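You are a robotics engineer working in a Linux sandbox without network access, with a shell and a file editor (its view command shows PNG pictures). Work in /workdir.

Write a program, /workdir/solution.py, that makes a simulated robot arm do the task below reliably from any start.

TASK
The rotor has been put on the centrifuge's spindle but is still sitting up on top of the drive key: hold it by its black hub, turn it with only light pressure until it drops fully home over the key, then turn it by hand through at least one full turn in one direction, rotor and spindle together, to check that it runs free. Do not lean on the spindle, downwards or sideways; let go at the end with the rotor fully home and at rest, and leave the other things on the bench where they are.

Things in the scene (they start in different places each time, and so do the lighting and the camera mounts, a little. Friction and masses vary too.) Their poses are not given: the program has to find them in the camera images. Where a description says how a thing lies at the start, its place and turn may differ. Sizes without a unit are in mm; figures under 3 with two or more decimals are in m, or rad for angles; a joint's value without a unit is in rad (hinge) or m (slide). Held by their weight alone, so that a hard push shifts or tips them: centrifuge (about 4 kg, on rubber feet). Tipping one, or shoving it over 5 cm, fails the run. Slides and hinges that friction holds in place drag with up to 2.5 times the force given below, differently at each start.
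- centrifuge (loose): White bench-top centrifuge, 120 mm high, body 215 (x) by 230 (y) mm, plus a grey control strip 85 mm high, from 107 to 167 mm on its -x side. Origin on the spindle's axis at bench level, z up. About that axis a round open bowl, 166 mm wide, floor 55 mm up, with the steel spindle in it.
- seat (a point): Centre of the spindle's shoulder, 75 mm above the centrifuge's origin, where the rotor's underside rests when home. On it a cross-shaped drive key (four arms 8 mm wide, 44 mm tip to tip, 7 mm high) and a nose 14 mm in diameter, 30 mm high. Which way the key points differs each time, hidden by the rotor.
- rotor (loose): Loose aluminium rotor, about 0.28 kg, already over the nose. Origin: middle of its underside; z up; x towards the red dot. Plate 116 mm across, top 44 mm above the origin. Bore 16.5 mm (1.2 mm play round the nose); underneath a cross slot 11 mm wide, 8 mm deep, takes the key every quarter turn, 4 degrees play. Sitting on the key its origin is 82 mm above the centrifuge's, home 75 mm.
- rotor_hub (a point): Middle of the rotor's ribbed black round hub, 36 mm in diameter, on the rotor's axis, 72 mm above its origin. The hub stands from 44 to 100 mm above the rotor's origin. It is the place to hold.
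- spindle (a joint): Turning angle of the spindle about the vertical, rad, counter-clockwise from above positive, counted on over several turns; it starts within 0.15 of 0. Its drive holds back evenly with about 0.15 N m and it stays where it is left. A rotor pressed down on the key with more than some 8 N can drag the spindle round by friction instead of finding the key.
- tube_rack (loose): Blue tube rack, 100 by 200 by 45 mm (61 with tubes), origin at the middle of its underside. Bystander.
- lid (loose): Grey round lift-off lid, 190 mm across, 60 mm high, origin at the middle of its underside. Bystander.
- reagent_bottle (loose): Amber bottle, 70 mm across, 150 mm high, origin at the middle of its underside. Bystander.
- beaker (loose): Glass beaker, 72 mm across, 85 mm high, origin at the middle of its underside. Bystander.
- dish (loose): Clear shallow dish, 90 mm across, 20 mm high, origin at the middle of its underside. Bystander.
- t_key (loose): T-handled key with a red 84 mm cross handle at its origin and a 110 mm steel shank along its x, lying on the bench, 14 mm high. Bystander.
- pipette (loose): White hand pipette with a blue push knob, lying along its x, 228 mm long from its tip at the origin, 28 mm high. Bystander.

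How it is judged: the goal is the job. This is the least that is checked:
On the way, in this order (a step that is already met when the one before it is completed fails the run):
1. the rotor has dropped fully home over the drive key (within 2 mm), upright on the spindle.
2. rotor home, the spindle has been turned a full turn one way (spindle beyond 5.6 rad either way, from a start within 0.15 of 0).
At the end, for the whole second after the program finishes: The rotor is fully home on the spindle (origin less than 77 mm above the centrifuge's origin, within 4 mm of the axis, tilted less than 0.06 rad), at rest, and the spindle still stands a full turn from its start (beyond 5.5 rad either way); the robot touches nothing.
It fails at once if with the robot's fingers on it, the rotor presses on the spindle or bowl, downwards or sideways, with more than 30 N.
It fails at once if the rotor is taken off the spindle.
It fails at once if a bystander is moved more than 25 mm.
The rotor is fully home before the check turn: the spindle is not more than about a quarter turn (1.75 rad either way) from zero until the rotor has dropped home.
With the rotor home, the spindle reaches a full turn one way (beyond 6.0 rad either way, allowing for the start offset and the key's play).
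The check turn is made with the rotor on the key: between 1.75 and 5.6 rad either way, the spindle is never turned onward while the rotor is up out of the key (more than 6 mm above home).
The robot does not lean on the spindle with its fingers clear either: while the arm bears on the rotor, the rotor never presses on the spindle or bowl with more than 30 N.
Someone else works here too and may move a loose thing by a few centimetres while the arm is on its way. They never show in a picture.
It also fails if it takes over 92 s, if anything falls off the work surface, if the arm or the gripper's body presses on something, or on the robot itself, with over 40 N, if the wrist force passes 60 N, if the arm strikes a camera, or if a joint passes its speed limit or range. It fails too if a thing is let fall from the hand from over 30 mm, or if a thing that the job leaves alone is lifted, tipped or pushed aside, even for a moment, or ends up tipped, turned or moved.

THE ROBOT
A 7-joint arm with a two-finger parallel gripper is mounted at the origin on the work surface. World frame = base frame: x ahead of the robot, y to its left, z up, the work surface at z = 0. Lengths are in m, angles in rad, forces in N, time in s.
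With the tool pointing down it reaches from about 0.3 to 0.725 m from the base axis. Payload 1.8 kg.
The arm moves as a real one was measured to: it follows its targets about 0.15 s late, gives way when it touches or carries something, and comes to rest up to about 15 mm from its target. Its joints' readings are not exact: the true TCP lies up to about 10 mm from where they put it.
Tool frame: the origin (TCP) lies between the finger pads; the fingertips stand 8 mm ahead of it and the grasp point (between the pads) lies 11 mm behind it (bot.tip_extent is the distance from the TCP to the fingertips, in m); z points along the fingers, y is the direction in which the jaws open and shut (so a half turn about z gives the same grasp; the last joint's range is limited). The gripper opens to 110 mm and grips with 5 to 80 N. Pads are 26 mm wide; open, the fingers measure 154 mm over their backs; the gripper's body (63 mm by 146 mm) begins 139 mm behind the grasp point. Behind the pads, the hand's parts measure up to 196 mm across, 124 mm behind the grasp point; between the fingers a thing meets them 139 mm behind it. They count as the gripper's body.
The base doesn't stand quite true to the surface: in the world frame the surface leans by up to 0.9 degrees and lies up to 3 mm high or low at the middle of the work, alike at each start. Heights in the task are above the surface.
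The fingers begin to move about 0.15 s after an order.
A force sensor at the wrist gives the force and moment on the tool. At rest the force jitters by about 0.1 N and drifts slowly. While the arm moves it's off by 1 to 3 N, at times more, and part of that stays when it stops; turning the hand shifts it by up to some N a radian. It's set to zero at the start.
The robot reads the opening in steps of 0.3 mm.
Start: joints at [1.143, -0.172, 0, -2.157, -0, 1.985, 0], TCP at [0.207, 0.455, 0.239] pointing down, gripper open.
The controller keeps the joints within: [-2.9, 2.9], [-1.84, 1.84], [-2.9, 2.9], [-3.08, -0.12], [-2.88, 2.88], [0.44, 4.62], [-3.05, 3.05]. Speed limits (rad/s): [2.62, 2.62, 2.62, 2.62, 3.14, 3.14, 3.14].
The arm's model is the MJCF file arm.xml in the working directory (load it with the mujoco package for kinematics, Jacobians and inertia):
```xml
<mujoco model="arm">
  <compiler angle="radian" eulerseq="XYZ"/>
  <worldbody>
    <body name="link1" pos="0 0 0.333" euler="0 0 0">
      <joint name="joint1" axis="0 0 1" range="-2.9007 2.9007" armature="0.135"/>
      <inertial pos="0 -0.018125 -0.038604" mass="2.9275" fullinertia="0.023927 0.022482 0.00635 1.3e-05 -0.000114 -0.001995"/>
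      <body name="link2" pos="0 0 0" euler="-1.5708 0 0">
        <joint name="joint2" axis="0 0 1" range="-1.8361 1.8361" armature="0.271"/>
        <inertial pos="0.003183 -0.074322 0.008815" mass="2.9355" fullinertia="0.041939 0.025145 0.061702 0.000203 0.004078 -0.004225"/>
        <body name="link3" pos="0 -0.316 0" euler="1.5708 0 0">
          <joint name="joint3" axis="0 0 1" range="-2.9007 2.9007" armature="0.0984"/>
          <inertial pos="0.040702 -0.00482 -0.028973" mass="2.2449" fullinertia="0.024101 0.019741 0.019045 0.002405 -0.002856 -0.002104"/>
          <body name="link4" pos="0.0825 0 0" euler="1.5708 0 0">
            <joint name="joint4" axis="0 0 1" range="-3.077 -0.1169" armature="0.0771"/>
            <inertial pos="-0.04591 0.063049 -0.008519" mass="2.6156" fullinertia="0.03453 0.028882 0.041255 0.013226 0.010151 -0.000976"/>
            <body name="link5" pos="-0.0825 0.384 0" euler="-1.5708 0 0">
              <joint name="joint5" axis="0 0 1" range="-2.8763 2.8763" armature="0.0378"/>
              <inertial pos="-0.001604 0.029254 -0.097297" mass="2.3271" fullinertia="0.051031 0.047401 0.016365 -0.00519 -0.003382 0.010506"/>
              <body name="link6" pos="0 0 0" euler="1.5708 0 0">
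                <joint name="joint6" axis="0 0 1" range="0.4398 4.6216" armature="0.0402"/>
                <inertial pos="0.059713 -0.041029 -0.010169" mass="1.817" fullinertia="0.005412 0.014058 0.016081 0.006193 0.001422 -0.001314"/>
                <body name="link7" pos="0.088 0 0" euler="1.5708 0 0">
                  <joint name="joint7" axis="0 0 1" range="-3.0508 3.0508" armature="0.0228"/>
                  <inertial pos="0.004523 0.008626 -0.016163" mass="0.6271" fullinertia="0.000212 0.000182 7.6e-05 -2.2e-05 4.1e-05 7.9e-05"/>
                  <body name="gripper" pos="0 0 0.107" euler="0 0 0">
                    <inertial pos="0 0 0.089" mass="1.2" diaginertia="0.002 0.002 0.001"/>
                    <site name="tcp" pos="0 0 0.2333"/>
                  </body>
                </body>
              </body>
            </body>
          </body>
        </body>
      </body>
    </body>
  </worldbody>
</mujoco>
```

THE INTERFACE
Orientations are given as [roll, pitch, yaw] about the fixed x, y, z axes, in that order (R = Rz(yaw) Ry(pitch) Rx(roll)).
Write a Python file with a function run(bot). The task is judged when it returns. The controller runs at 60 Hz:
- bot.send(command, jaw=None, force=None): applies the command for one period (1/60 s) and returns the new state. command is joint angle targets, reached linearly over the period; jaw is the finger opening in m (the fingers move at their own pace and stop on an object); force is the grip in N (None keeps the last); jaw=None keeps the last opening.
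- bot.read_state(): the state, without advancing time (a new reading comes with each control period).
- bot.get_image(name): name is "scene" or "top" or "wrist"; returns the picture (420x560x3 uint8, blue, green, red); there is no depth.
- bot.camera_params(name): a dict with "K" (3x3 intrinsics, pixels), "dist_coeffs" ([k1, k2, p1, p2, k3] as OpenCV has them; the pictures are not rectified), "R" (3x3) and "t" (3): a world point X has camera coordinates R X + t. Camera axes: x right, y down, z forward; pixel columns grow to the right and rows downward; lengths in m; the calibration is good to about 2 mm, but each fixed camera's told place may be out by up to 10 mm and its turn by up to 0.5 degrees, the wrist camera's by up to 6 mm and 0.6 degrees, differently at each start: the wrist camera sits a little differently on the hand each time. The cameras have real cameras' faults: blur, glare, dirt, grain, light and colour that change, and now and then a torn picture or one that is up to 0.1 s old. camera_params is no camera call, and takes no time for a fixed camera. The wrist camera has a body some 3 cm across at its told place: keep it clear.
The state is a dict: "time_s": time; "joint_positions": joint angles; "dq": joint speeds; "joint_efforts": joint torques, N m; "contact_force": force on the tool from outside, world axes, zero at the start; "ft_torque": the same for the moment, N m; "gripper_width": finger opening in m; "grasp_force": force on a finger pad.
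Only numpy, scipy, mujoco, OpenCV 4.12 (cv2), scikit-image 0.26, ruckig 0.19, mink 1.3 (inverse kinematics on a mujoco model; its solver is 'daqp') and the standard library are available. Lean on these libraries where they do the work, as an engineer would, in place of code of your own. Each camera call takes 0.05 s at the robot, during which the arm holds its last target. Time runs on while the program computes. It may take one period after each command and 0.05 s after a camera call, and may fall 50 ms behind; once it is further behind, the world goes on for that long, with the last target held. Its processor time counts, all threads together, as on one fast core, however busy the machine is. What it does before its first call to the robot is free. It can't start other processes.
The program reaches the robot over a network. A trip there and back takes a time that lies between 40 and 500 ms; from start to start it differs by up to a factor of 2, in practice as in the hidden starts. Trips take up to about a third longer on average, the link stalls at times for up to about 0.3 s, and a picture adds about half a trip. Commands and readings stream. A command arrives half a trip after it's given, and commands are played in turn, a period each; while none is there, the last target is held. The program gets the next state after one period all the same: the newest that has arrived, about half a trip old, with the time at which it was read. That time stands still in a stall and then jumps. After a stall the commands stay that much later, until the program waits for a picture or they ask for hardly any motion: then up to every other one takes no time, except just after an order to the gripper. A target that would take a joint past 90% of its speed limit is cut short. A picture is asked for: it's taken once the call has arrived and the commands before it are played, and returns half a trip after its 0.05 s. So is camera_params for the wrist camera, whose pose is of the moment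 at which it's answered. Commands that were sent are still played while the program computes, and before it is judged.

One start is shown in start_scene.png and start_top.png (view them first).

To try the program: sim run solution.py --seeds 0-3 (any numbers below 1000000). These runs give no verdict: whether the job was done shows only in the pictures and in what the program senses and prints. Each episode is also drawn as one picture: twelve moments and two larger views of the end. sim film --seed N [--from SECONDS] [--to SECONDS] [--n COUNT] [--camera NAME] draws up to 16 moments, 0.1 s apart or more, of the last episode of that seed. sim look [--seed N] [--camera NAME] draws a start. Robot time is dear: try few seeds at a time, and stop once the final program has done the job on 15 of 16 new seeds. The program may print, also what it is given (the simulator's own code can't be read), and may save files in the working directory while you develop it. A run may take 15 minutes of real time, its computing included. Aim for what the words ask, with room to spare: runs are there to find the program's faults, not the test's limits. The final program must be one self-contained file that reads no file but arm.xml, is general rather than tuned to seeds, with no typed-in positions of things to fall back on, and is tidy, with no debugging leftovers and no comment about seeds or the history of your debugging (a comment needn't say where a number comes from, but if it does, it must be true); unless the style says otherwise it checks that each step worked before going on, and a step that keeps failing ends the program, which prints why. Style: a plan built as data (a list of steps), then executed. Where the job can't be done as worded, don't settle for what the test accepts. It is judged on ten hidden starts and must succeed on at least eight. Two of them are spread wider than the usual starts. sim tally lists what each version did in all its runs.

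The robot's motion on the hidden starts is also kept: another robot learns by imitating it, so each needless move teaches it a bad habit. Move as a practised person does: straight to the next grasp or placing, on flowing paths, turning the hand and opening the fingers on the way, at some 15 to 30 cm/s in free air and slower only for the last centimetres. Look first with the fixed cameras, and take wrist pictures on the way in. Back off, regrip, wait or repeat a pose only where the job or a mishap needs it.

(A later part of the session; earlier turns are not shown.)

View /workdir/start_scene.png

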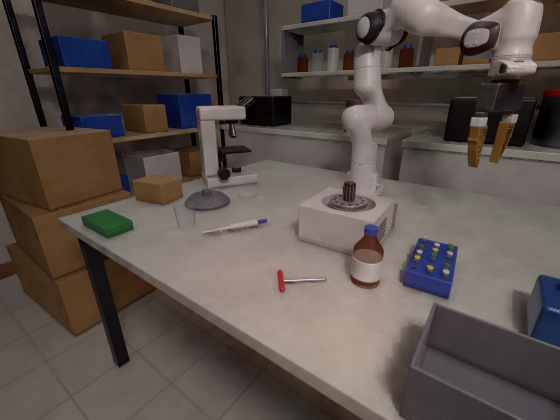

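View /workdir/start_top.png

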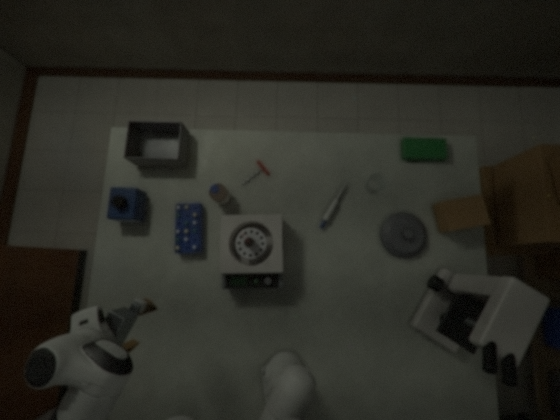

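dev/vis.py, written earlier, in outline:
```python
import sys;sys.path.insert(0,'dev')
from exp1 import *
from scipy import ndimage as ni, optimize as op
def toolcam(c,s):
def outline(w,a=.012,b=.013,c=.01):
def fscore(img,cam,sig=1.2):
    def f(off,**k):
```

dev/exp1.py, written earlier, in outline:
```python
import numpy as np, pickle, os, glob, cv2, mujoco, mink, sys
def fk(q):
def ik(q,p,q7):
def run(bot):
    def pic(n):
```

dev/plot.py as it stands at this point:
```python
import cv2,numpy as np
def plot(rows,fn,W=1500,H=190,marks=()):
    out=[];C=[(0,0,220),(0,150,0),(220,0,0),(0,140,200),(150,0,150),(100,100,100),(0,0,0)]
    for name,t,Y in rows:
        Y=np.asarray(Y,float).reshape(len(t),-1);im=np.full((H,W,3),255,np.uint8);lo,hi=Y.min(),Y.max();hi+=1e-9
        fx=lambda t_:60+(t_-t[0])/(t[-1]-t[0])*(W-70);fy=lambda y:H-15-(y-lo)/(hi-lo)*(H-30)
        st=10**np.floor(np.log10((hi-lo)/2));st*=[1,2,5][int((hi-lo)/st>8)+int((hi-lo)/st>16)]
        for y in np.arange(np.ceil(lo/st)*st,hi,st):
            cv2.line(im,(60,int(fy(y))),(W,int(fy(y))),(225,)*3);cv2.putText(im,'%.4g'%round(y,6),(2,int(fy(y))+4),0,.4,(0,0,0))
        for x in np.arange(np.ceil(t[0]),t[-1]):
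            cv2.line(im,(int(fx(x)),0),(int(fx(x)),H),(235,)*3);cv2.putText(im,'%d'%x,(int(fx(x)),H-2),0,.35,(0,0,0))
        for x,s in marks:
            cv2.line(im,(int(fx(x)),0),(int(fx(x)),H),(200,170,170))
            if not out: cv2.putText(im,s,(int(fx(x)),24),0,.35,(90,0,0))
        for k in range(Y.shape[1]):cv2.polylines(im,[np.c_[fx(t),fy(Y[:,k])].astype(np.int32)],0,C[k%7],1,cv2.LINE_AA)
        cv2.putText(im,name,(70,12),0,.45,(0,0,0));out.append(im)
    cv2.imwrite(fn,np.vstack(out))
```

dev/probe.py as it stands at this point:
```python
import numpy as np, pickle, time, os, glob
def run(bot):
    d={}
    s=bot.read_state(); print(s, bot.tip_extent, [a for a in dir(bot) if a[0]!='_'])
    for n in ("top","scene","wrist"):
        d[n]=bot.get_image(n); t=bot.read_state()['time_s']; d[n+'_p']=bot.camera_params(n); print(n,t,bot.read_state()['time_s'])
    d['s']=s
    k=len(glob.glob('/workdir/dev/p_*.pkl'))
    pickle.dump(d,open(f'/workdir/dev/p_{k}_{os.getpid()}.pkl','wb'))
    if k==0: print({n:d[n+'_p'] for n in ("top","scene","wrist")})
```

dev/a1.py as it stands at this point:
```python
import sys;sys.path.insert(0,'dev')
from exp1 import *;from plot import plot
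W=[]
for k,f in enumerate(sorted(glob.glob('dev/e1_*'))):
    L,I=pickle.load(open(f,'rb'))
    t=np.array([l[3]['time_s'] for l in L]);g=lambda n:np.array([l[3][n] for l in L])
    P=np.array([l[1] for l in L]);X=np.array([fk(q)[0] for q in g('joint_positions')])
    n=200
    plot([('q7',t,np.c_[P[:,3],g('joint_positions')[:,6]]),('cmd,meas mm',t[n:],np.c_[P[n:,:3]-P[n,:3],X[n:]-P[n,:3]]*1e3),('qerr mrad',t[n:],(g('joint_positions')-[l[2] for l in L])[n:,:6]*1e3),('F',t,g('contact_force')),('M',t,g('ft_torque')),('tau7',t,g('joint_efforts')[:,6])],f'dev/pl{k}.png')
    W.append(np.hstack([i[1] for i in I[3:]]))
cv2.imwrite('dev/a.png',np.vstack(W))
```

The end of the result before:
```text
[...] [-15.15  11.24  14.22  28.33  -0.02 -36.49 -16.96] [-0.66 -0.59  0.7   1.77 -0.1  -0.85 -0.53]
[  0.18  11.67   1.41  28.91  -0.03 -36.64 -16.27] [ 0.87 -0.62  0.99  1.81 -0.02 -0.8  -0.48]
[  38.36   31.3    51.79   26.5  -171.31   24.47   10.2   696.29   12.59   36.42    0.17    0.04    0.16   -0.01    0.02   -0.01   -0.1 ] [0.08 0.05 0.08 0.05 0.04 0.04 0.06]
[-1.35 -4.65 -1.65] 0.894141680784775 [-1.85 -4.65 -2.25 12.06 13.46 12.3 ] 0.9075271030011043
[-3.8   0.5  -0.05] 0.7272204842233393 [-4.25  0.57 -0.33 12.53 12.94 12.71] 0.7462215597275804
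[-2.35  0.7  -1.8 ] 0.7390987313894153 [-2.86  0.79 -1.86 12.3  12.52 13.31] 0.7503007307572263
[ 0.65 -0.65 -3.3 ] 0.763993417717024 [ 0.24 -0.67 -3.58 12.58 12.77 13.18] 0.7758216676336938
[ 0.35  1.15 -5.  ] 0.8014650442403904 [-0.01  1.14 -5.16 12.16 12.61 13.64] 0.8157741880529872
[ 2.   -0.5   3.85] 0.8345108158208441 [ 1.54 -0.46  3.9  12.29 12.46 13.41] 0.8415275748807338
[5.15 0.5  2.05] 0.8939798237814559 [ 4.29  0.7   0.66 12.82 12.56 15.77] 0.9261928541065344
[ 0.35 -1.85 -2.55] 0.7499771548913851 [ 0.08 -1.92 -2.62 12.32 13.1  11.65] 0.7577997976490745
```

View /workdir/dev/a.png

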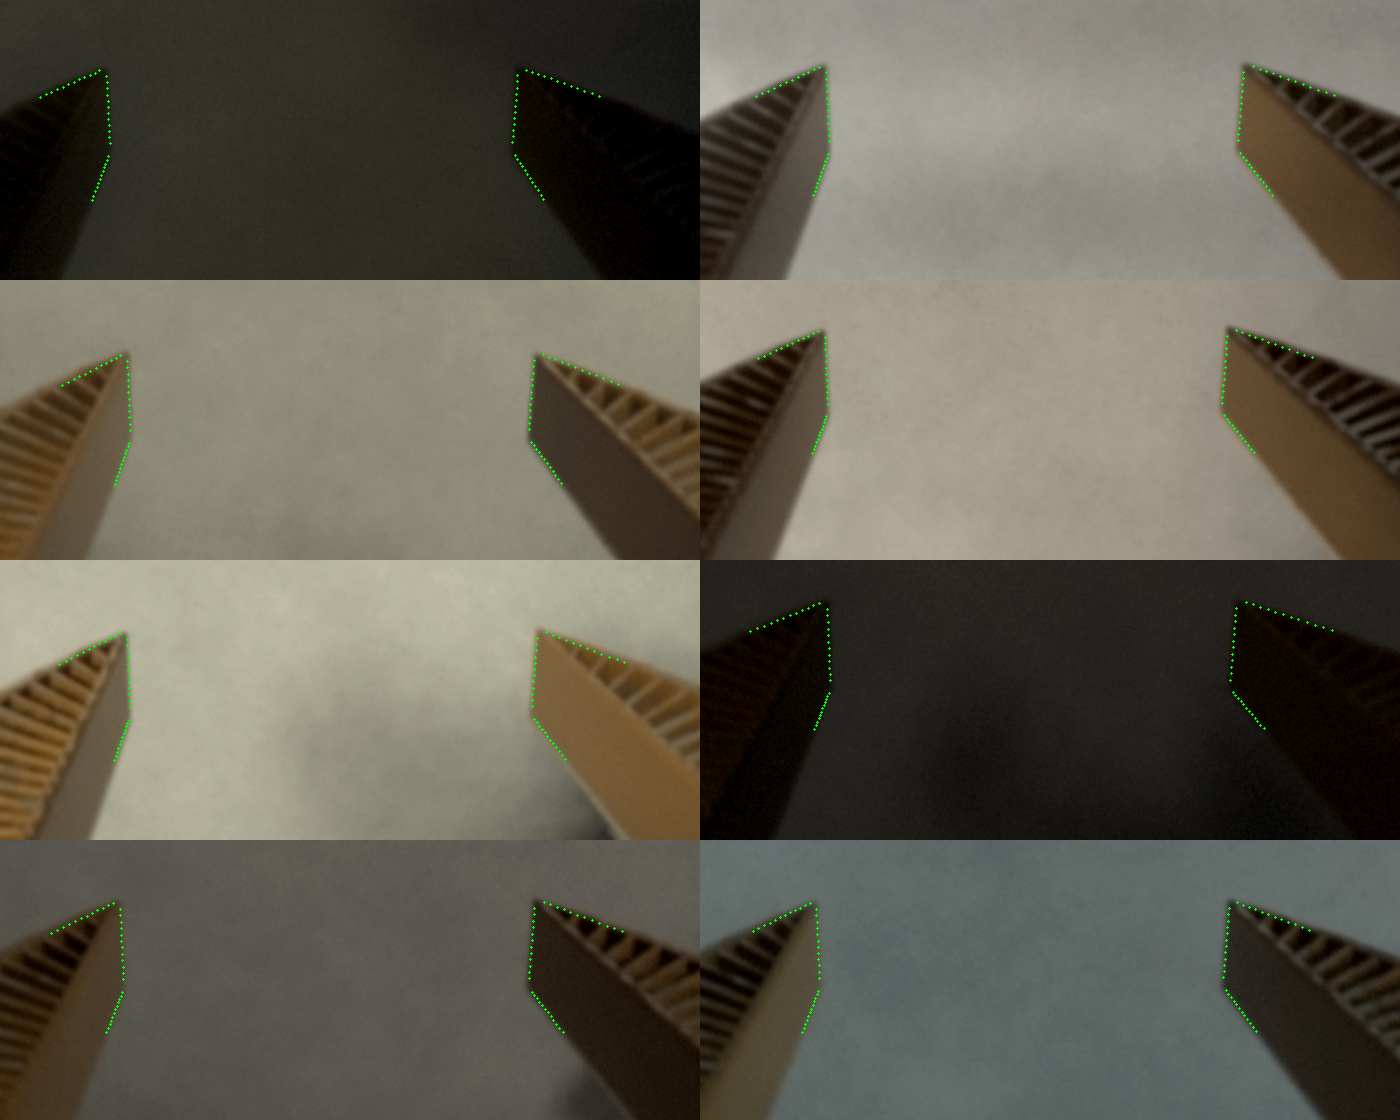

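```bash
cd /workdir; cat > dev/vis2.py <<'E'
from vis import *
import time
def ring(img,cam,c,z):
    g=np.log(img.astype(np.float32).max(2)+8)
    im,X,Y=rect(g,cam,c,.12,.002,z);s,_=score(im,.002,.044);i=np.unravel_index(s.argmax(),s.shape);c=np.array([X[i],Y[i]])
    st=.0007;im,X,Y=rect(g,cam,c,.065,st,z)
    d=cv2.GaussianBlur(im,(0,0),.0055/st)-cv2.GaussianBlur(im,(0,0),.0033/st)
    Z=(X-c[0])+1j*(Y-c[1]);w=np.exp(-.5*((abs(Z)-.044)/.004)**2)
    ph=np.angle((d*w*np.exp(12j*np.angle(Z))).sum())/12
    U=np.exp(1j*(ph+np.arange(12)*np.pi/6));H=[]
    for u in U:
        mk=abs(Z-.044*u)<.006;j=np.where(mk,d,-9).argmax();w=np.maximum(d-.7*d.flat[j],0)*(abs(Z-Z.flat[j])<.005);H.append((w*Z).sum()/w.sum())
    H=np.array(H);ok=np.ones(12,bool)
    for _ in range(4):
        A=np.c_[np.ones(12),U];x=np.linalg.lstsq(A[ok],H[ok],rcond=None)[0];r=abs(A@x-H);ok=r<max(.0005,2*np.median(r))
    o=-cam['R'].T@cam['t'];p=np.r_[c+[x[0].real,x[0].imag],z]
    return o+(p-o)*.044/abs(x[1]),s[i],ok.sum(),np.median(r)*1e3
for f in sorted(glob.glob('dev/e1_*')):
    L,I=pickle.load(open(f,'rb'))
    cam=toolcam(I[1][2],I[1][3]);o,s=search(fscore(I[1][1],cam),a=.0123,b=.0128,c=.013);print('off',o*1e3,s)
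    for n,im,c,st in I[2:]:
        p,R=fk(st['joint_positions']);Rc=cam['R']@R.T
        out=[]
        for oo in(o*0,o):
            cw=dict(cam,R=Rc,t=cam['t']+cam['R']@oo-Rc@p)
            r=ring(im,cw,p,.126);out.append(r[0]*1e3)
        print('%.2f'%st['joint_positions'][6],*out,np.array(r[1:]),'tcp',p*1e3,R[:2,2]*57, (-c['R'].T@c['t']-(p-R@cam['R'].T@cam['t']))*1e3, search(fscore(im,cam),a=.0123,b=.0128,c=.013)[0]*1e3)
E
python dev/vis2.py
```

```text
off [-4.15  0.5  -0.35] 0.7509662350444697
-2.88 [434.     6.55 128.74] [429.83   6.98 128.5 ] [ 0.75 11.    0.18] tcp [427.91  16.17 231.53] [-1.18  0.31] [ 0.   -0.02  0.02] [-4.    0.15 -1.85]
-2.88 [434.     6.33 128.76] [429.83   6.77 128.54] [ 0.75 11.    0.18] tcp [427.94  16.03 231.54] [-1.17  0.31] [-0.01  0.    0.02] [-4.    0.15 -1.85]
0.22 [423.38   6.23 128.07] [427.55   5.96 127.6 ] [ 0.75 10.    0.19] tcp [429.36  14.75 232.25] [-0.95  0.29] [ 0.    0.02 -0.02] [-4.15  0.35 -0.5 ]
2.88 [433.47   8.97 128.31] [429.62   7.23 128.34] [ 0.73 12.    0.13] tcp [429.34  14.8  232.23] [-0.96  0.26] [-0.   -0.02  0.  ] [-3.85  0.15 -1.5 ]
off [-2.85  0.7  -1.95] 0.7419008850302308
-2.88 [438.9  133.72 130.6 ] [436.05 132.87 128.69] [ 0.75 10.    0.25] tcp [431.21 139.66 231.61] [-1.04 -0.06] [ 0.01 -0.01 -0.02] [-2.15 -0.2  -5.7 ]
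-2.88 [438.93 133.49 130.62] [436.08 132.64 128.71] [ 0.74 10.    0.26] tcp [431.21 139.65 231.57] [-1.05 -0.06] [-0.   -0.01  0.01] [-2.3  -0.2  -5.55]
0.22 [430.43 132.95 130.21] [433.16 133.91 128.19] [ 0.74 12.    0.21] tcp [432.25 138.77 232.36] [-0.95 -0.04] [ 0.   -0.01 -0.  ] [-3.    0.65 -2.5 ]
2.88 [438.39 135.59 129.81] [436.36 133.46 127.87] [ 0.73 11.    0.16] tcp [432.18 138.82 232.17] [-0.97 -0.07] [ 0.01 -0.02  0.01] [-2.85  0.85 -2.8 ]
off [-1.85 -4.65 -2.3 ] 0.9007835196076681
-2.88 [623.46 100.52 131.18] [621.92 105.26 128.79] [ 0.75 12.    0.15] tcp [610.42 125.39 230.96] [ 0.69 -0.06] [-0.01  0.01  0.01] [-2.35 -4.65 -2.95]
-2.88 [623.72 100.26 130.96] [622.17 105.   128.6 ] [ 0.75 12.    0.2 ] tcp [610.41 125.3  230.98] [ 0.69 -0.06] [-0.    0.01 -0.01] [-2.   -4.85 -4.35]
0.22 [617.23 110.36 130.82] [619.04 105.68 128.52] [ 0.72 12.    0.17] tcp [611.25 124.48 231.79] [ 0.78 -0.03] [-0.    0.01 -0.02] [-1.85 -4.5  -3.3 ]
2.88 [625.94 102.58 130.73] [622.18 105.88 128.75] [ 0.77 12.    0.24] tcp [610.84 124.49 231.42] [ 0.69 -0.04] [-0.01 -0.   -0.01] [-1.85 -5.   -4.95]
```

```bash
cd /workdir; cat > solution.py <<'E'
"""Seat a centrifuge rotor on its drive key, then turn it through one full turn.

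The rotor is found by the ring of twelve tube holes in its plate, first with the top camera and
then with the wrist camera.  The hand always points down, so the last joint (the "wrist") alone
turns the rotor.  Its range is less than search plus check turn, hence one regrip.
The job is the list PLAN at the end of the file.
"""
from collections import deque, namedtuple

import cv2
import mink
import mujoco
import numpy as np
import ruckig
from scipy import ndimage

DT = 1 / 60

# Rotor
PLATE_Z = 0.126          # top of the plate above the bench, sitting on the key
KEY_HEIGHT = 0.007
HUB_WIDTH = 0.036
HOLES = 12
HOLE_RING = 0.044        # radius of the ring of tube holes
KEY_PLAY = 0.07          # rad, either side

# Hand
HOVER = 0.105            # TCP above the plate, clear of the hub
GRASP = 0.024            # TCP above the plate, holding the hub
JAW_OPEN, JAW_CLEAR = 0.110, 0.062
GRIP_FORCE = 40.0
WRIST_LIMIT = 2.92
LAG = 18                 # periods from a command to the reading that shows its effect

# Turning
SEARCH_SPAN = 1.55       # the key fits every quarter turn
CHECK_TURN = 2 * np.pi + 0.45   # a full turn, plus the key's play and the spindle's start offset


class StepFailed(Exception):
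    pass


def require(condition, why):
    if not condition:
        raise StepFailed(why)


def wrap(angle):
    return (angle + np.pi) % (2 * np.pi) - np.pi


# ---------------------------------------------------------------- vision

class Camera(namedtuple("Camera", "K dist R t")):
    @classmethod
    def told(cls, bot, name):
        told = bot.camera_params(name)
        return cls(*(np.asarray(told[key], float) for key in ("K", "dist_coeffs", "R", "t")))

    @property
    def centre(self):
        return -self.R.T @ self.t

    def seen_from(self, R, p):
        """The same camera, for points given in the frame with pose (R, p)."""
        return self._replace(R=self.R @ R, t=self.t + self.R @ p)

    def project(self, points):
        local = points @ self.R.T + self.t
        xy = local[..., :2] / local[..., 2:]
        r2 = (xy ** 2).sum(-1, keepdims=True)
        xy = xy * (1 + self.dist[0] * r2 + self.dist[1] * r2 ** 2)
        return xy * np.diag(self.K)[:2] + self.K[:2, 2]

    def rectify(self, image, centre, half, step):
        """Resample a level square about `centre`; also returns each pixel's place as x + iy."""
        ticks = np.arange(-half, half + step / 2, step)
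        x, y = np.meshgrid(centre[0] + ticks, centre[1] + ticks)
        uv = self.project(np.dstack([x, y, np.full_like(x, centre[2])])).astype(np.float32)
        return cv2.remap(image, uv, None, cv2.INTER_LINEAR, borderMode=cv2.BORDER_REPLICATE), x + 1j * y


def log_brightness(image):
    return np.log(image.max(axis=2).astype(np.float32) + 8)


def find_hole_ring(image, camera, centre, half):
    """Place near `centre` where the picture best shows a ring of twelve spots, and a score up to 1."""
    step = 0.003
    view, place = camera.rectify(log_brightness(image), centre, half, step)
    view -= cv2.GaussianBlur(view, (0, 0), 0.008 / step)
    ticks = np.arange(-20, 21) * step
    offset = ticks + 1j * ticks[:, None]
    band = np.exp(-0.5 * ((abs(offset) - HOLE_RING) / 0.004) ** 2)
    band /= band.sum()
    wave = band * np.exp(1j * HOLES * np.angle(offset))
    strength = np.hypot(cv2.filter2D(view, -1, wave.real.copy()), cv2.filter2D(view, -1, wave.imag.copy()))
    score = strength * np.sqrt(2 / (cv2.filter2D(view ** 2, -1, band) + 1e-4))
    best = place.flat[score.argmax()]
    return np.array([best.real, best.imag, centre[2]]), score.max()


def measure_plate(image, camera, guess):
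    """Centre of the plate's top in a wrist picture; the ring's apparent size gives the height."""
    centre, score = find_hole_ring(image, camera, guess, 0.14)
    require(score > 0.5, "the wrist camera does not see the rotor")
    step = 0.0008
    view, place = camera.rectify(log_brightness(image), centre, 0.062, step)
    dark = cv2.GaussianBlur(view, (0, 0), 0.0055 / step) - cv2.GaussianBlur(view, (0, 0), 0.0033 / step)
    place = place - complex(*centre[:2])
    band = abs(abs(place) - HOLE_RING) < 0.012
    dark, place = dark[band], place[band]
    phase = np.angle((dark * np.exp(1j * HOLES * np.angle(place)))[abs(abs(place) - HOLE_RING) < 0.005].sum())
    ideal = HOLE_RING * np.exp(1j * (phase + 2 * np.pi * np.arange(HOLES)) / HOLES)
    holes = np.zeros(HOLES, complex)
    for k, expected in enumerate(ideal):
        peak = np.where(abs(place - expected) < 0.007, dark, -np.inf).argmax()
        weight = np.maximum(dark - 0.7 * dark[peak], 1e-9) * (abs(place - place[peak]) < 0.005)
        holes[k] = np.average(place, weights=weight)
    basis, good = np.c_[np.ones(HOLES), ideal], np.ones(HOLES, bool)
    for _ in range(4):
        fit = np.linalg.lstsq(basis[good], holes[good], rcond=None)[0]
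        misfit = abs(basis @ fit - holes)
        good = misfit < max(0.0005, 2 * np.median(misfit))
    require((misfit < 0.001).sum() >= 7, "too few tube holes are clear in the wrist picture")
    centre[:2] += fit[0].real, fit[0].imag
    return camera.centre + (centre - camera.centre) / abs(fit[1])


def fit_fingers(image, camera, opening):
    """Shift of a tool-frame camera that lays the fingertips' outline on the picture, and its score."""
    points, along = [], []
    for side in (-1, 1):
        corners = np.array([[0.0128, 0.013, -0.022], [0.0123, 0, 0.008], [-0.0123, 0, 0.008], [-0.0128, 0, -0.022]])
        corners[:, 1] = side * (corners[:, 1] + opening / 2)
        for a, b in zip(corners, corners[1:]):
            points += [a + u * (b - a) for u in np.linspace(0.1, 0.9, 10)]
            along += [side * (b - a)] * 10
    points = np.array(points)
    tangent = camera.project(points + 0.01 * np.array(along)) - camera.project(points)
    tangent /= np.linalg.norm(tangent, axis=1, keepdims=True)
    down, right = np.gradient(np.log(cv2.GaussianBlur(image[..., 0].astype(np.float32), (0, 0), 1.2) + 10))
    shift = np.zeros(3)
    for step, n in ((0.002, 5), (0.0007, 3), (0.0002, 3)):
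        shifts = shift + step * np.mgrid[-n:n + 1, -n:n + 1, -n:n + 1].reshape(3, -1).T
        pixels = camera.project(points + shifts[:, None]).transpose(2, 0, 1)[::-1]
        outward = (ndimage.map_coordinates(down, pixels, order=1) * tangent[:, 0]
                   - ndimage.map_coordinates(right, pixels, order=1) * tangent[:, 1])
        scores = np.tanh(outward / 0.15).mean(axis=1)
        shift = shifts[scores.argmax()]
    return shift, scores.max()


# ---------------------------------------------------------------- arm

class Ramp:
    """A jerk-limited set point that can be sent somewhere new at any moment."""

    def __init__(self, start, acceleration, jerk):
        n = len(start)
        self.otg, self.inp, self.out = ruckig.Ruckig(n, DT), ruckig.InputParameter(n), ruckig.OutputParameter(n)
        self.inp.synchronization = ruckig.Synchronization.Phase
        self.inp.max_acceleration, self.inp.max_jerk = [acceleration] * n, [jerk] * n
        self.inp.current_position = list(start)
        self.head_for(start, 1.0)
        self.moving = False

    @property
    def value(self):
        return np.array(self.inp.current_position)

    def head_for(self, target, speed):
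        self.inp.target_position = list(target)
        way = abs(np.asarray(target) - self.value) + 1e-6
        self.inp.max_velocity = [speed * way.max() / np.linalg.norm(way)] * len(way)
        self.moving = True

    def advance(self):
        if self.moving:
            self.moving = self.otg.update(self.inp, self.out) == ruckig.Result.Working
            self.out.pass_to_input(self.inp)


class Arm:
    """Streams targets for a downward-pointing hand: TCP at path + offset, last joint at wrist."""

    def __init__(self, bot):
        self.bot = bot
        self.model = mujoco.MjModel.from_xml_path("arm.xml")
        self.sensed, self.commanded = mink.Configuration(self.model), mink.Configuration(self.model)
        self.tcp_task = mink.FrameTask("tcp", "site", position_cost=1.0, orientation_cost=[0.3, 0.3, 0.0])
        self.posture_task = mink.PostureTask(self.model, cost=[0, 0, 0.1, 0, 0, 0, 0.1])
        self.forces, self.torques = deque(maxlen=10), deque(maxlen=5)
        self.force_zero, self.torque_zero = np.zeros(3), 0.0
        self.take(bot.read_state())
        self.commanded.update(self.state["joint_positions"])
        self.path = Ramp(self.tcp, 0.7, 4.0)
        self.wrist = Ramp([self.angle], 5.0, 40.0)
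        self.offset = np.zeros(3)
        self.sent = deque([self.tcp] * LAG, maxlen=LAG)
        self.jaw = JAW_OPEN

    def take(self, state):
        self.state = state
        self.sensed.update(state["joint_positions"])
        pose = self.sensed.get_transform_frame_to_world("tcp", "site")
        self.tcp, self.rotation = pose.translation().copy(), pose.rotation().as_matrix()
        self.angle = state["joint_positions"][6]
        self.forces.append(state["contact_force"])
        self.torques.append(state["ft_torque"][2])

    @property
    def force(self):
        return np.mean(self.forces, axis=0) - self.force_zero

    @property
    def torque(self):
        return np.mean(self.torques) - self.torque_zero

    @property
    def moving(self):
        return self.path.moving or self.wrist.moving

    def tare(self):
        self.force_zero, self.torque_zero = np.mean(self.forces, axis=0), np.mean(self.torques)

    def tick(self):
        self.path.advance()
        self.wrist.advance()
        target = self.path.value + self.offset
        q = self.commanded.q
        q[6] = self.wrist.value[0]
        self.commanded.update(q)
        q[2] = 0.0
        self.posture_task.set_target(q)
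        x_axis = self.commanded.get_transform_frame_to_world("tcp", "site").rotation().as_matrix()[:, 0]
        down = mink.SO3.from_rpy_radians(np.pi, 0.0, np.arctan2(x_axis[1], x_axis[0]))
        self.tcp_task.set_target(mink.SE3.from_rotation_and_translation(down, target))
        velocity = mink.solve_ik(self.commanded, [self.tcp_task, self.posture_task], DT, "daqp", damping=1e-6)
        self.commanded.integrate_inplace(velocity, DT)
        self.sent.append(target)
        self.take(self.bot.send(self.commanded.q, jaw=self.jaw, force=GRIP_FORCE))

    def run(self, then=0.0):
        """Yield after each period until the set points have arrived, and for `then` seconds more."""
        while self.moving:
            yield self.tick()
        for _ in range(round(then / DT)):
            yield self.tick()

    def track(self):
        """Offset the target by what the soft, sticky arm falls short of it."""
        self.offset += (self.sent[0] - self.tcp - self.offset) * np.array([1, 1, 0]) * DT / 0.25

    def comply(self, low, high):
        """Keep the downward push between `low` and `high`, and give way to sideways loads."""
        force = self.force
        require(np.linalg.norm(force) < 20, f"the load on the hand rose to {np.linalg.norm(force):.0f} N")
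        side = np.linalg.norm(force[:2])
        self.offset[:2] += 0.002 * DT * force[:2] * max(0.0, 1 - 1.5 / (side + 1e-9))
        self.offset[2] += 0.0015 * DT * (force[2] - np.clip(force[2], low, high))


# ---------------------------------------------------------------- steps

class Job:
    """The steps, and what they pass on to each other.  A step raises StepFailed if it did not work."""

    def __init__(self, bot):
        self.bot, self.arm = bot, Arm(bot)
        self.wrist_camera = None     # in the tool frame
        self.plate = None            # centre of the plate's top
        self.key_level = None        # TCP height with the rotor on top of the key
        self.turned = 0.0            # check turn made so far

    def look(self):
        image = self.bot.get_image("wrist")
        arm = self.arm
        arm.take(self.bot.read_state())
        camera = self.wrist_camera.seen_from(arm.rotation.T, -arm.rotation.T @ arm.tcp)
        return measure_plate(image, camera, self.plate)

    def find_rotor(self):
        camera = Camera.told(self.bot, "top")
        self.plate, score = find_hole_ring(self.bot.get_image("top"), camera, [0.45, 0.0, PLATE_Z], 0.5)
        print('top', self.plate, score)
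        require(score > 0.55, "the top camera does not see the rotor")

    def calibrate_wrist_camera(self):
        arm = self.arm
        camera = Camera.told(self.bot, "wrist").seen_from(arm.rotation, arm.tcp)
        shift, score = fit_fingers(self.bot.get_image("wrist"), camera, arm.state["gripper_width"])
        print('fingers', shift, score)
        require(score > 0.4, "the fingertips are not clear in the wrist picture")
        self.wrist_camera = camera.seen_from(np.eye(3), shift)

    def fly_over_rotor(self):
        arm = self.arm
        arm.path.head_for(self.plate + [0, 0, HOVER], 0.28)
        arm.wrist.head_for([-WRIST_LIMIT], 1.9)
        for _ in arm.run(then=0.15):
            pass

    def sight_rotor(self):
        self.plate = self.look()
        print('hover', self.plate, self.arm.tcp)

    def reach_round_hub(self):
        arm = self.arm
        arm.path.head_for(self.plate + [0, 0, GRASP], 0.10)
        for _ in arm.run(then=0.25):
            arm.track()
        self.plate = self.look()
        miss = arm.rotation.T @ (self.plate + [0, 0, GRASP] - arm.tcp)
        print('down', self.plate, 'miss', miss * 1e3)
        require(np.linalg.norm(miss[:2]) < 0.006, "the hub is not between the fingers")

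    def grip_hub(self):
        arm = self.arm
        for _ in arm.run(then=0.17):
            pass
        arm.tare()
        arm.jaw = 0.0
        for _ in arm.run(then=2.5):
            if arm.state["grasp_force"] > 0.7 * GRIP_FORCE:
                break
        print('width', arm.state["gripper_width"])
        require(abs(arm.state["gripper_width"] - HUB_WIDTH) < 0.006, "the fingers did not close on the hub")

    def find_key(self):
        arm = self.arm
        for _ in arm.run(then=1.0):
            arm.comply(1.5, 3.0)
        self.key_level = arm.tcp[2]
        arm.wrist.head_for(arm.wrist.value + SEARCH_SPAN, 0.5)
        for _ in arm.run(then=0.4):
            arm.comply(1.5, 3.0)
            if self.key_level - arm.tcp[2] > 0.002:
                return
        raise StepFailed("the rotor did not drop onto the key")

    def seat_rotor(self):
        arm = self.arm
        arm.wrist.head_for(arm.wrist.value + 0.05, 0.5)
        for _ in arm.run(then=1.0):
            arm.comply(3.0, 5.0)
        print('drop', self.key_level - arm.tcp[2])
        arm.wrist.head_for(arm.wrist.value - 0.12, 0.5)
        for _ in arm.run(then=1.5):
            arm.comply(3.0, 5.0)
        print('drop', self.key_level - arm.tcp[2])
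        require(self.key_level - arm.tcp[2] > 0.0055, "the rotor is not fully home")

    def turn_rotor(self):
        arm = self.arm
        start = arm.wrist.value[0]
        end = min(WRIST_LIMIT, start + CHECK_TURN - self.turned)
        arm.wrist.head_for([end], 1.5)
        for _ in arm.run(then=0.2):
            arm.comply(0.5, 3.0)
        self.turned += end - start

    def let_go(self):
        arm = self.arm
        arm.jaw = JAW_CLEAR
        for _ in arm.run(then=2.0):
            if arm.state["gripper_width"] > HUB_WIDTH + 0.012:
                return
        raise StepFailed("the fingers did not open")

    def wind_back(self):
        arm = self.arm
        arm.wrist.head_for([WRIST_LIMIT - (CHECK_TURN - self.turned)], 2.2)
        for _ in arm.run():
            pass

    def withdraw(self):
        arm = self.arm
        arm.jaw = JAW_OPEN
        arm.path.head_for(self.plate + [0, 0, HOVER], 0.2)
        for _ in arm.run(then=0.3):
            pass
        print('end', self.look())


Step = namedtuple("Step", "name action tries")

PLAN = [
    Step("find the rotor from above", Job.find_rotor, 4),
    Step("calibrate the wrist camera", Job.calibrate_wrist_camera, 4),
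    Step("fly over the rotor", Job.fly_over_rotor, 1),
    Step("sight the rotor", Job.sight_rotor, 4),
    Step("reach round the hub", Job.reach_round_hub, 4),
    Step("grip the hub", Job.grip_hub, 1),
    Step("turn until the key is found", Job.find_key, 1),
    Step("seat the rotor", Job.seat_rotor, 1),
    Step("turn as far as the wrist goes", Job.turn_rotor, 1),
    Step("let go", Job.let_go, 1),
    Step("wind the wrist back", Job.wind_back, 1),
    Step("grip the hub again", Job.grip_hub, 1),
    Step("finish the turn", Job.turn_rotor, 1),
    Step("let go", Job.let_go, 1),
    Step("withdraw", Job.withdraw, 1),
]


def run(bot):
    job = Job(bot)
    for step in PLAN:
        for attempt in range(1, step.tries + 1):
            try:
                step.action(job)
                break
            except StepFailed as failure:
                print(f"{step.name}, try {attempt} of {step.tries}: {failure}")
        else:
            print(f"Stopped: could not {step.name}.")
            return
    print("Done: the rotor is home and has made a full turn.")
E
cat > dev/mk.py <<'E'
import sys
src=open('solution.py').read()
src+='''

_run=run
def run(bot):
    import pickle,time
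    L=[];I=[];M=[]
    class B:
        tip_extent=bot.tip_extent
        def send(s,q,jaw=None,force=None):
            r=bot.send(q,jaw=jaw,force=force);L.append((np.array(q),jaw,r));return r
        def read_state(s):return bot.read_state()
        def camera_params(s,n):
            c=bot.camera_params(n);I.append(('par',n,c,bot.read_state()));return c
        def get_image(s,n):
            im=bot.get_image(n);I.append(('img',n,im,bot.read_state()));return im
    def w(st):
        def f(job,*a,**k):
            M.append((bot.read_state()['time_s'],st.action.__name__,len(L)));return st.action(job,*a,**k)
        return st._replace(action=f)
    PLAN[:]=[w(s) for s in PLAN]
    np.set_printoptions(precision=4,suppress=True)
    exec(HOOK,globals())
    try:_run(B())
    finally:
        key='%d'%(abs(int(I[0][2]['t'][0]*1e6))%100000)
        print('log',key,[(round(m[0],1),m[1][:8]) for m in M]);pickle.dump((L,I,M),open('/workdir/dev/log_%s.pkl'%key,'wb'))
HOOK=%%HOOK%%
'''.replace('%%HOOK%%',repr(sys.argv[1] if len(sys.argv)>1 else ''))
open('dev/logged.py','w').write(src)
E
cat > dev/pl.py <<'E'
import sys;sys.path.insert(0,'dev')
from exp1 import *;from plot import plot
for k,key in enumerate(sys.argv[1:]):
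    L,I,M=pickle.load(open(f'dev/log_{key}.pkl','rb'))
    n=[x[2] for x in M if x[1].startswith('reach')][0];g0=[x[2] for x in M if x[1].startswith('grip')][0]-n
    L=L[n:]
    t=np.array([l[2]['time_s'] for l in L]);g=lambda n:np.array([l[2][n] for l in L])
    Q=np.array([l[0] for l in L]);P=np.array([fk(q)[0] for q in Q]);X=np.array([fk(q)[0] for q in g('joint_positions')]);o=X[g0]
    plot([('q7',t,np.c_[Q[:,6],g('joint_positions')[:,6]]),('xy meas(r,g) cmd(b,o)',t,np.clip(np.c_[(X-o)[:,:2],(P-o)[:,:2]]*1e3,-15,15)),('z meas,cmd',t,np.clip(np.c_[(X-o)[:,2],(P-o)[:,2]]*1e3,-25,5)),('F',t,g('contact_force')),('Mz',t,g('ft_torque')[:,2]),('w,gf',t,np.c_[g('gripper_width')*1e3,g('grasp_force')])],f'dev/pl{k}.png',marks=[x[:2] for x in M if x[0]>=t[0]])
E
python dev/mk.py; sim run dev/logged.py --seeds 0-1
```

```text
seed 0: ran (23.82 s, 0.05 s of it while the program computed)
  peaks (forces smoothed over 0.04 s; joint_speed as a share of its limit): {'wrist_N': 12.57, 'joint_speed': 0.69}
  printed:
    top [0.439 0.142 0.126] 0.7428331
    fingers [-0.0029  0.0007 -0.0021] 0.750390988682526
    hover [0.4362 0.1331 0.1286] [0.4315 0.1412 0.2271]
    down [0.4357 0.1344 0.1275] miss [ 1.6486  1.2263 -1.8577]
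    width 0.033408
    drop 0.006428171604079852
    drop 0.006642807810843143
    width 0.033408
    end [0.4359 0.1335 0.1205]
    Done: the rotor is home and has made a full turn.
    log 5333 [(0.0, 'find_rot'), (0.2, 'calibrat'), (0.6, 'fly_over'), (2.8, 'sight_ro'), (3.0, 'reach_ro'), (4.6, 'grip_hub'), (5.3, 'find_key'), (8.9, 'seat_rot'), (12.2, 'turn_rot'), (15.9, 'let_go'), (16.3, 'wind_bac'), (17.8, 'grip_hub'), (18.5, 'turn_rot'), (20.5, 'let_go'), (20.9, 'withdraw')]
seed 1: ran (22.9 s, 0.05 s of it while the program computed)
  peaks (forces smoothed over 0.04 s; joint_speed as a share of its limit): {'wrist_N': 8.72, 'joint_speed': 0.69}
  printed:
    top [0.61  0.127 0.126] 0.7801247
    fingers [-0.002  -0.0047 -0.0022] 0.9038350624664119
    hover [0.6212 0.107  0.1293] [0.612  0.1269 0.2256]
    down [0.6213 0.1064 0.129 ] miss [-0.4109 -0.9855 -4.0943]
    width 0.033408
    drop 0.005222081640583381
    drop 0.006619464101198624
    width 0.033408
    end [0.6212 0.1056 0.1205]
    Done: the rotor is home and has made a full turn.
    log 22597 [(0.0, 'find_rot'), (0.1, 'calibrat'), (0.4, 'fly_over'), (2.9, 'sight_ro'), (3.1, 'reach_ro'), (4.6, 'grip_hub'), (5.3, 'find_key'), (8.5, 'seat_rot'), (11.8, 'turn_rot'), (15.7, 'let_go'), (16.0, 'wind_bac'), (17.4, 'grip_hub'), (17.9, 'turn_rot'), (19.8, 'let_go'), (20.1, 'withdraw')]
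seed 0 drawn, picture: /workdir/pics/film_13_0.png
seed 1 drawn, picture: /workdir/pics/film_13_1.png
2 run
```

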